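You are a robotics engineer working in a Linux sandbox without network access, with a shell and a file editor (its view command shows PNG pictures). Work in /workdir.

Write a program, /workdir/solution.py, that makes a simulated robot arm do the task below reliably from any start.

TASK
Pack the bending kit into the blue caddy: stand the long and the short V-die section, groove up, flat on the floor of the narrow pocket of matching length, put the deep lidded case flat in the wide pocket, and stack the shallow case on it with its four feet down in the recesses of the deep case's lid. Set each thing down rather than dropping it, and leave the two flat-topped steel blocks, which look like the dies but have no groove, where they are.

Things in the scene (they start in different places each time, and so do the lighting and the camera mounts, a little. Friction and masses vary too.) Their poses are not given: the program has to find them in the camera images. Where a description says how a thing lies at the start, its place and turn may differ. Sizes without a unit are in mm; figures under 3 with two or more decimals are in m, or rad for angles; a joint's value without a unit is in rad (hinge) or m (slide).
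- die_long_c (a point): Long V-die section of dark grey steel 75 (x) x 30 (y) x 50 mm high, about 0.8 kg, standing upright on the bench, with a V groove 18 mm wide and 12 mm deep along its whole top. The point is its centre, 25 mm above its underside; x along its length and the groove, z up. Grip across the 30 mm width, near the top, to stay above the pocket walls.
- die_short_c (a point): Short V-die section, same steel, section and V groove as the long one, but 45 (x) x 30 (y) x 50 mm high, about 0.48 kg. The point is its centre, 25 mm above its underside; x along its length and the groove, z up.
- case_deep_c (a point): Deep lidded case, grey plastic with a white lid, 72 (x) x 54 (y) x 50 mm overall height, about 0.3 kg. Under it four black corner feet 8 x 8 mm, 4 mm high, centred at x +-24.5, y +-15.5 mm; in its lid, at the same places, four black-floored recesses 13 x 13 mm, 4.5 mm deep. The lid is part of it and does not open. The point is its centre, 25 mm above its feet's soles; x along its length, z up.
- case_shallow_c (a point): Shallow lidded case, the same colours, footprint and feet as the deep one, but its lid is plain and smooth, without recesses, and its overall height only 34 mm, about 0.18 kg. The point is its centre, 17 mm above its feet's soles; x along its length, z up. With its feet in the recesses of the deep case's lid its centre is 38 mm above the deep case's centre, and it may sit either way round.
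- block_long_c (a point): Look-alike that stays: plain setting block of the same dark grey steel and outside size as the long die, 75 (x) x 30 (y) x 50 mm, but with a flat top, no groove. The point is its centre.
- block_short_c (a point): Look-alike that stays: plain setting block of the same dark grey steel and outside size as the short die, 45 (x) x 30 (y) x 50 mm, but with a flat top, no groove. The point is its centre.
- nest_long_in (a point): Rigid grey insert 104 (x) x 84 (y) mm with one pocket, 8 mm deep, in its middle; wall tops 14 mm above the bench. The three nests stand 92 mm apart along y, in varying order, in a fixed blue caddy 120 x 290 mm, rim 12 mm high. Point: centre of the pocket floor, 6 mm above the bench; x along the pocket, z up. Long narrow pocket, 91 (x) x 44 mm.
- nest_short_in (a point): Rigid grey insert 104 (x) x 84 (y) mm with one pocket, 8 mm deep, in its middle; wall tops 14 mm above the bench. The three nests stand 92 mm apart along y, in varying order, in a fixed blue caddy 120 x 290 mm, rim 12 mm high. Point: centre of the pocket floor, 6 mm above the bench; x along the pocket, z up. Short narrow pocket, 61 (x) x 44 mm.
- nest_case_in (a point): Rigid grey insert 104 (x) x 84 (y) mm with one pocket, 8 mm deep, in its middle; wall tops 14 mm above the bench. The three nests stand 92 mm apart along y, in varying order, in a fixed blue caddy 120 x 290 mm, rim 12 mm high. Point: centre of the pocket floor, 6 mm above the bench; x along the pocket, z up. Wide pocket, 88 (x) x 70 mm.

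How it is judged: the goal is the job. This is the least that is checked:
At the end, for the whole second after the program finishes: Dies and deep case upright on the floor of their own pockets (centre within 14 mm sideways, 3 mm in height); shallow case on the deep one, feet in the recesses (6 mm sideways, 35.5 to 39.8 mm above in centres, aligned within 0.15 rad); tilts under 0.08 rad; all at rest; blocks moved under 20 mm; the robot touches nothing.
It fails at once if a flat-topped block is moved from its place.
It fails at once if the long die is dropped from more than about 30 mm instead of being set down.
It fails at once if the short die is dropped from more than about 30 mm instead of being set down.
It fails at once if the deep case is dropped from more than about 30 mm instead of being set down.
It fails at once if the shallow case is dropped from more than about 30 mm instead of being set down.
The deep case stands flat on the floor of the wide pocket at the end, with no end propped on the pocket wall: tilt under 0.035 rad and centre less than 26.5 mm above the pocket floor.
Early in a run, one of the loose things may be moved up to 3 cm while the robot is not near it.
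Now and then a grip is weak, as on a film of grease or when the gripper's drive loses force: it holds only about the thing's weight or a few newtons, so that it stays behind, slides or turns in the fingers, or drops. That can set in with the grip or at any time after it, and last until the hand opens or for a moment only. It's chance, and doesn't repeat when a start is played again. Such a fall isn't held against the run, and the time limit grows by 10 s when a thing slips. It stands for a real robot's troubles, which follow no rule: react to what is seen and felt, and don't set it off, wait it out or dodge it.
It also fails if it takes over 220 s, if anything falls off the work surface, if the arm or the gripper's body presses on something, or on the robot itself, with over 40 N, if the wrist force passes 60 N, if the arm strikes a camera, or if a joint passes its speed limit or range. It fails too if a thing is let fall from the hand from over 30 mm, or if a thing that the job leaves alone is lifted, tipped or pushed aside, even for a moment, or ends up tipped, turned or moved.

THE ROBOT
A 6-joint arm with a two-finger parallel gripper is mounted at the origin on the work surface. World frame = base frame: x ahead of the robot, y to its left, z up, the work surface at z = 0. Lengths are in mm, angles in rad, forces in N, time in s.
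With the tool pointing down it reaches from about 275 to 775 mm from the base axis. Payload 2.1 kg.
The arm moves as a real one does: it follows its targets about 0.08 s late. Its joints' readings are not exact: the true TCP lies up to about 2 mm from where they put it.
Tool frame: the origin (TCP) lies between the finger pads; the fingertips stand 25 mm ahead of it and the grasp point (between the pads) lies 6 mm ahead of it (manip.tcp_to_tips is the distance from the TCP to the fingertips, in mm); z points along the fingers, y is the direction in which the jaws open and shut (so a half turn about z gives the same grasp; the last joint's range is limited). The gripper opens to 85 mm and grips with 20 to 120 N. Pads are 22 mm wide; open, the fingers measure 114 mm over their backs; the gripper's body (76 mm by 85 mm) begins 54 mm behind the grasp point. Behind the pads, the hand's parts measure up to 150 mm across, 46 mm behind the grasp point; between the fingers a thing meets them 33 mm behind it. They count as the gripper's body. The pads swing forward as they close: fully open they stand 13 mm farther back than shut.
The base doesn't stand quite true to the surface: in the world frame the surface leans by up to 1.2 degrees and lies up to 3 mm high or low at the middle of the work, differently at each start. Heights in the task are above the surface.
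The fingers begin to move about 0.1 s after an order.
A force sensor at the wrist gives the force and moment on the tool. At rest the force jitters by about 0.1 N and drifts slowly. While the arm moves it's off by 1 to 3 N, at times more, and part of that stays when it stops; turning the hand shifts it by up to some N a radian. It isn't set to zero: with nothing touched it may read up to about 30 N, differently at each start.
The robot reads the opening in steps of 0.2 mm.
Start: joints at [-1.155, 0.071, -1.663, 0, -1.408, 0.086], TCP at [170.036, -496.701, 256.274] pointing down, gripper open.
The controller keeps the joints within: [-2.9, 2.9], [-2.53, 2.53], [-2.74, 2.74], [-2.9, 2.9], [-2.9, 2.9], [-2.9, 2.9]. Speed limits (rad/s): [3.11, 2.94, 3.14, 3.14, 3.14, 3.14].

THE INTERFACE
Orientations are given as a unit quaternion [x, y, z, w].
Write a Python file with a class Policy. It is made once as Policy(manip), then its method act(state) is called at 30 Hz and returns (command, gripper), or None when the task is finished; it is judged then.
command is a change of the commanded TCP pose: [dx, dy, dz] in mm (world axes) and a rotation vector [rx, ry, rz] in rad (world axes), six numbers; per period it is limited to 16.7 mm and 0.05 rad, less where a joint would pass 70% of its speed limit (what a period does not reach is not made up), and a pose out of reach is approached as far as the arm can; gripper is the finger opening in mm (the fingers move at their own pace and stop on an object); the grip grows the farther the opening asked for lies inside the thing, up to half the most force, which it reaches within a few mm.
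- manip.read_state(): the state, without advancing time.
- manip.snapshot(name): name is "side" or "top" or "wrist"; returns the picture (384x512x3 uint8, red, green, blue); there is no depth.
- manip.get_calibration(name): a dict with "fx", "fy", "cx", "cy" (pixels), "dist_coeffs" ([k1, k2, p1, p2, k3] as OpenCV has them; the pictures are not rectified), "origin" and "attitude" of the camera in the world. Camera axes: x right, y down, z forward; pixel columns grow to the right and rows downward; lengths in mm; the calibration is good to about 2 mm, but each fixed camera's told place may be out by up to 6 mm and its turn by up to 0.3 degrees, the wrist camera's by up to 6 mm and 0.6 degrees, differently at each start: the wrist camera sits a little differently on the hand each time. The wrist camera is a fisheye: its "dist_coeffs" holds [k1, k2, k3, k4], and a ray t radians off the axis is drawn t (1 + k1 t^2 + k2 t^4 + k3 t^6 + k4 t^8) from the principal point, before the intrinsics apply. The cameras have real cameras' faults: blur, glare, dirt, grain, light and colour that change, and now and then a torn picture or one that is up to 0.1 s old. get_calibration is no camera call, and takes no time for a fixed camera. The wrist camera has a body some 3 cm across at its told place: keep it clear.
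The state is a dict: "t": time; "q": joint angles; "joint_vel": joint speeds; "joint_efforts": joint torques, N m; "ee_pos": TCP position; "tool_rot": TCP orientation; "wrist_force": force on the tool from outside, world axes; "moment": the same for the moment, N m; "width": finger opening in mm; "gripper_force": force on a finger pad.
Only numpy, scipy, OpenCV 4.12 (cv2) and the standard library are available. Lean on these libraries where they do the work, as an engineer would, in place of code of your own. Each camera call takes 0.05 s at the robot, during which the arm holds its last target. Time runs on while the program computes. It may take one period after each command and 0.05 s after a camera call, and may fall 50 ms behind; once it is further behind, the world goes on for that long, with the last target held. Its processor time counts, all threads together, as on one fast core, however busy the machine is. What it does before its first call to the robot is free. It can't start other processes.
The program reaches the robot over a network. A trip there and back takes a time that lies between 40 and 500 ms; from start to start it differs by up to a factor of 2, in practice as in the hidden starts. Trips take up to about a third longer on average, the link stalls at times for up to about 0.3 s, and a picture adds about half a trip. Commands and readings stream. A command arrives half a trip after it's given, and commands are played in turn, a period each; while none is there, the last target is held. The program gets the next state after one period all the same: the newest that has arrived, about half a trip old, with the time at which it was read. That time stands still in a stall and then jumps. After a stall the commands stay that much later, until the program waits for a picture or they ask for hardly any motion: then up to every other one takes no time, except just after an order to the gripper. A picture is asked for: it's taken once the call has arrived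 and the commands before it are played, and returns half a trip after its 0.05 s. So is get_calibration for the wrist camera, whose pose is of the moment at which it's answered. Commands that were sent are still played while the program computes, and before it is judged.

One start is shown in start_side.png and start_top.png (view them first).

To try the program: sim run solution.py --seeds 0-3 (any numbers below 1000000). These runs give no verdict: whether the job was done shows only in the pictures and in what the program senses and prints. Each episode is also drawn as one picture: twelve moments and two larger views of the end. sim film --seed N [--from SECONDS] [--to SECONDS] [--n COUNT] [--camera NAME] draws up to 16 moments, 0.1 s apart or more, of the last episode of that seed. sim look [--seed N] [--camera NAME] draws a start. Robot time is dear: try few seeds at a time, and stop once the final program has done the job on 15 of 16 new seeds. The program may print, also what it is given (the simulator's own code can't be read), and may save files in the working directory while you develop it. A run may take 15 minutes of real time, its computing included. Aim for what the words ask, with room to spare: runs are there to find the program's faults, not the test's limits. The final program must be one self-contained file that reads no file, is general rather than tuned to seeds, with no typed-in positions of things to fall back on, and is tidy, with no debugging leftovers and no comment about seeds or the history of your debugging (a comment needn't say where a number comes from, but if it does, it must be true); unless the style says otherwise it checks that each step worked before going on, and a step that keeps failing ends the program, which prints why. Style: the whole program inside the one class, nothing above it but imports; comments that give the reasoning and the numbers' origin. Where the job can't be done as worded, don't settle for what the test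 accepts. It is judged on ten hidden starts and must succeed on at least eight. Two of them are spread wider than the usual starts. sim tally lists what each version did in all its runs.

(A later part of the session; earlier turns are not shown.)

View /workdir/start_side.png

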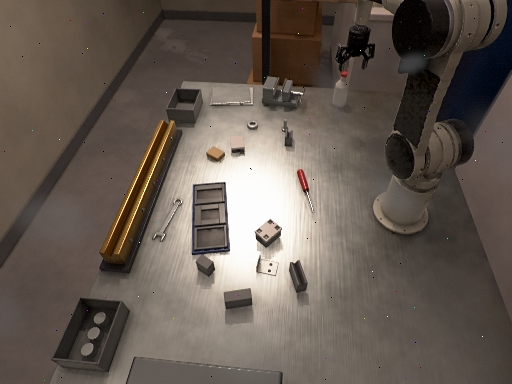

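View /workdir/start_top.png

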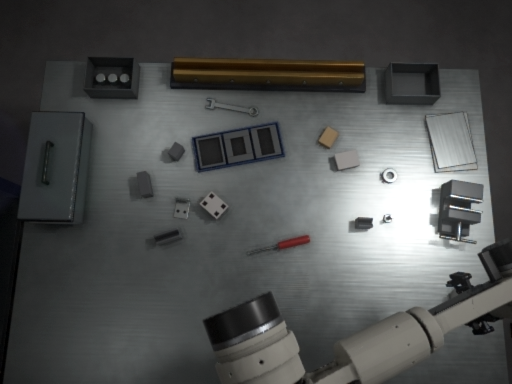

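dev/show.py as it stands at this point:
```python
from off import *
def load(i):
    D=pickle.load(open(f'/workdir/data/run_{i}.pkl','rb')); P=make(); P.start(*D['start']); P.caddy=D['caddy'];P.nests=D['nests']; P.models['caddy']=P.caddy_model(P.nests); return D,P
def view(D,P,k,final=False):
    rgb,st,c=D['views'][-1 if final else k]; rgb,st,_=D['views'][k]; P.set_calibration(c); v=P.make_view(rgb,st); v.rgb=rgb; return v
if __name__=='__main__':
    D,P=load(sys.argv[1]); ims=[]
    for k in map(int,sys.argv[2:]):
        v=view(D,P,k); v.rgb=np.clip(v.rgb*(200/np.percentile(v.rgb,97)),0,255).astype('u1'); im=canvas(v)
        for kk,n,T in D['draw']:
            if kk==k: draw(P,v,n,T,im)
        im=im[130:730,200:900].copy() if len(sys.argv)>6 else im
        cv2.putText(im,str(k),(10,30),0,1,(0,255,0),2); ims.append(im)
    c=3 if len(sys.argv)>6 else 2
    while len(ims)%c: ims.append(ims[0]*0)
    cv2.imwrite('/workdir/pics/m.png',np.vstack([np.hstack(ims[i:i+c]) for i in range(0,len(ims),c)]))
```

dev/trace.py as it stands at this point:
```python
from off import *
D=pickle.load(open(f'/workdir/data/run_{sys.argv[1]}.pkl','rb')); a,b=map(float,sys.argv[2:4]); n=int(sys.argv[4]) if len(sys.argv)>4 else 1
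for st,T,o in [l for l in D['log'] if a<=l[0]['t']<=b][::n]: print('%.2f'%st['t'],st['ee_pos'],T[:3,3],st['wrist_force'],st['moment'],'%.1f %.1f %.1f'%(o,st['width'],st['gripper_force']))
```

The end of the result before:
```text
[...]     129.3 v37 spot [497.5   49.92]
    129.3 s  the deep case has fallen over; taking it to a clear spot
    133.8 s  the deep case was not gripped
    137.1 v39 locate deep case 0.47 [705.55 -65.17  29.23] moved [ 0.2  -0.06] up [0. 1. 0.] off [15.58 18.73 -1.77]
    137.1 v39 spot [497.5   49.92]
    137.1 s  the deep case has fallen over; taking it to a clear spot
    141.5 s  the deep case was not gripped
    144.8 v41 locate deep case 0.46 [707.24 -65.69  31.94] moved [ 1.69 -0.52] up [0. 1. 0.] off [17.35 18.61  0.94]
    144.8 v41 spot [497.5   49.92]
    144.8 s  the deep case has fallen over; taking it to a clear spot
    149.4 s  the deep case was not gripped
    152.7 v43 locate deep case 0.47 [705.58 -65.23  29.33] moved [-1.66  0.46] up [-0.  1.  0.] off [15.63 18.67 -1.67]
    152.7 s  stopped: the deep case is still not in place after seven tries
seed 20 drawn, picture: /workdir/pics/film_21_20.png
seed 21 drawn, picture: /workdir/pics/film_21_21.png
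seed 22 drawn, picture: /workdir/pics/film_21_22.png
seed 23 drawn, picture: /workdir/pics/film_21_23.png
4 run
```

```bash
cd /workdir; python3 dev/show.py 11 34 37 39 41; cp pics/m.png pics/m2.png; python3 dev/show.py 14 28 30 31 33; sim film --seed 21 --from 115 --to 119 --n 16 --camera wrist; python3 dev/trace.py 14 108.5 110.2 4;  python3 dev/trace.py 12 107.5 110.6 2
```

View /workdir/pics/m2.png

View /workdir/pics/m.png

```text
picture: /workdir/pics/part_0_21.png
108.52 [701.75 -62.5   60.53] [701.84 -62.94  55.55] [-25.47  15.43  -3.2 ] [-0.16 -0.07  1.  ] 40.0 62.1 0.0
109.10 [701.68 -62.93  55.57] [701.84 -62.94  55.55] [-25.55  16.16  -2.88] [-0.15 -0.08  0.99] 62.0 40.0 0.0
109.27 [701.7  -62.95  55.6 ] [701.84 -62.94  55.55] [-25.51  15.94  -2.78] [-0.16 -0.07  1.02] 62.0 40.0 0.0
109.82 [701.7  -62.96  55.62] [701.79 -62.86  61.15] [-25.61  16.38  -2.91] [-0.16 -0.07  1.02] 62.0 62.1 0.0
109.96 [701.78 -62.96  55.69] [701.7  -62.7   73.79] [-25.52  16.1   -2.75] [-0.16 -0.07  1.01] 62.0 62.1 0.0
110.09 [701.8  -62.99  55.72] [701.6  -62.52  87.2 ] [-25.4   16.13  -2.75] [-0.15 -0.09  1.02] 62.0 62.1 0.0
110.17 [701.81 -62.99  55.73] [701.54 -62.42  95.15] [-25.19  16.35  -3.03] [-0.19 -0.09  1.01] 62.0 62.1 0.0
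107.50 [525.21 135.52  66.13] [524.88 135.28  57.65] [19.78 -4.74  1.42] [-0.13 -0.15  0.45] 44.0 52.9 67.0
107.57 [524.94 135.35  62.32] [524.88 135.28  57.62] [19.78 -4.04  1.2 ] [-0.12 -0.19  0.45] 44.0 52.9 67.0
107.61 [524.77 135.25  60.25] [524.89 135.28  57.33] [19.83 -3.5   1.35] [-0.13 -0.17  0.42] 44.0 52.9 67.0
107.67 [524.56 135.14  58.2 ] [524.89 135.27  56.63] [20.44 -4.37  1.08] [-0.12 -0.16  0.44] 44.0 52.9 67.0
107.72 [524.49 135.1   57.45] [524.9  135.26  55.93] [20.27 -4.74  0.9 ] [-0.13 -0.17  0.46] 44.0 52.9 67.0
107.87 [524.65 135.14  57.4 ] [524.91 135.25  55.23] [20.14 -4.75  1.29] [-0.11 -0.18  0.44] 44.0 52.9 67.0
107.93 [524.68 135.15  57.42] [524.92 135.25  54.53] [19.81 -5.05  1.46] [-0.13 -0.18  0.45] 44.0 52.9 67.0
108.00 [524.72 135.17  57.5 ] [524.92 135.24  54.5 ] [19.77 -4.46  1.54] [-0.12 -0.17  0.44] 44.0 52.9 67.0
108.07 [524.78 135.19  57.6 ] [524.92 135.24  54.47] [19.86 -4.87  1.42] [-0.13 -0.19  0.46] 44.0 52.9 67.0
108.12 [524.84 135.21  57.64] [524.92 135.24  54.44] [19.87 -4.81  1.73] [-0.12 -0.18  0.46] 44.0 52.9 67.0
108.19 [525.09 135.31  57.64] [524.92 135.24  54.41] [20.13 -5.11  1.41] [-0.11 -0.17  0.43] 44.0 52.9 67.0
108.24 [525.3  135.38  57.55] [524.92 135.24  54.38] [20.16 -4.76  1.71] [-0.14 -0.17  0.45] 44.0 52.9 67.0
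108.31 [525.33 135.4   56.98] [524.93 135.24  54.06] [20.29 -4.62  2.03] [-0.13 -0.17  0.44] 44.0 52.9 67.0
108.38 [525.18 135.35  55.97] [524.94 135.23  53.36] [20.16 -4.15  1.68] [-0.12 -0.19  0.45] 44.0 52.9 67.0
108.47 [524.97 135.28  55.1 ] [524.95 135.22  52.66] [20.43 -4.57  1.75] [-0.12 -0.18  0.46] 44.0 52.9 67.0
108.53 [524.91 135.26  54.8 ] [524.96 135.21  51.96] [20.8  -4.36  1.77] [-0.13 -0.17  0.45] 44.0 52.9 67.0
108.56 [524.9  135.25  54.73] [524.96 135.21  51.81] [20.7  -4.65  1.94] [-0.14 -0.18  0.45] 44.0 52.9 67.0
108.62 [524.93 135.26  54.7 ] [524.96 135.21  51.77] [20.62 -4.15  2.04] [-0.12 -0.18  0.48] 44.0 52.9 67.0
108.70 [524.95 135.27  54.7 ] [524.96 135.21  51.74] [20.7  -4.24  1.77] [-0.14 -0.17  0.44] 44.0 52.9 67.0
108.80 [525.03 135.27  54.6 ] [524.96 135.21  51.68] [20.53 -4.34  1.83] [-0.13 -0.15  0.44] 44.0 52.9 67.0
108.85 [525.06 135.27  54.31] [524.96 135.21  51.48] [20.68 -4.58  1.8 ] [-0.13 -0.19  0.45] 44.0 52.9 67.0
108.85 [525.06 135.27  54.31] [524.96 135.21  51.45] [20.68 -4.58  1.8 ] [-0.13 -0.19  0.45] 44.0 52.9 67.0
108.92 [525.31 135.25  53.85] [524.97 135.21  51.25] [19.77 -3.75 14.98] [0.03 0.07 0.45] 44.0 52.9 68.4
109.07 [525.35 135.26  53.78] [524.97 135.21  51.25] [14.9  -3.38 26.68] [-0.07  0.88  0.41] 44.0 52.9 69.5
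109.50 [525.39 135.26  53.74] [524.96 135.21  51.44] [11.18 -3.58 33.43] [-0.13  1.46  0.41] 44.0 52.9 70.2
109.57 [525.39 135.26  53.73] [524.96 135.21  51.91] [11.26 -4.11 33.43] [-0.13  1.47  0.41] 44.0 52.9 70.2
109.63 [525.39 135.26  53.73] [524.95 135.22  52.47] [11.19 -3.73 33.37] [-0.14  1.46  0.4 ] 44.0 52.9 70.2
109.70 [525.39 135.26  53.73] [524.94 135.23  52.94] [11.02 -3.9  33.49] [-0.13  1.48  0.39] 44.0 52.9 70.2
109.77 [525.4  135.26  53.74] [524.94 135.23  53.13] [11.39 -3.66 33.17] [-0.12  1.47  0.4 ] 44.0 52.9 70.2
109.83 [525.39 135.26  53.74] [524.94 135.23  53.13] [11.15 -3.87 33.73] [-0.15  1.47  0.41] 66.0 52.9 70.2
109.90 [525.39 135.26  53.73] [524.94 135.23  53.13] [11.37 -3.8  33.28] [-0.14  1.47  0.42] 66.0 52.9 70.2
109.92 [525.39 135.26  53.73] [524.94 135.23  53.13] [11.19 -3.97 34.02] [-0.13  1.47  0.41] 66.0 52.9 70.2
109.99 [525.39 135.26  53.73] [524.94 135.23  53.13] [11.08 -3.95 33.66] [-0.13  1.45  0.42] 66.0 52.9 70.2
110.57 [525.13 135.12  53.5 ] [524.92 135.25  55.1 ] [20.2  -4.35  4.25] [-0.12 -0.17  0.46] 66.0 66.0 0.0
```

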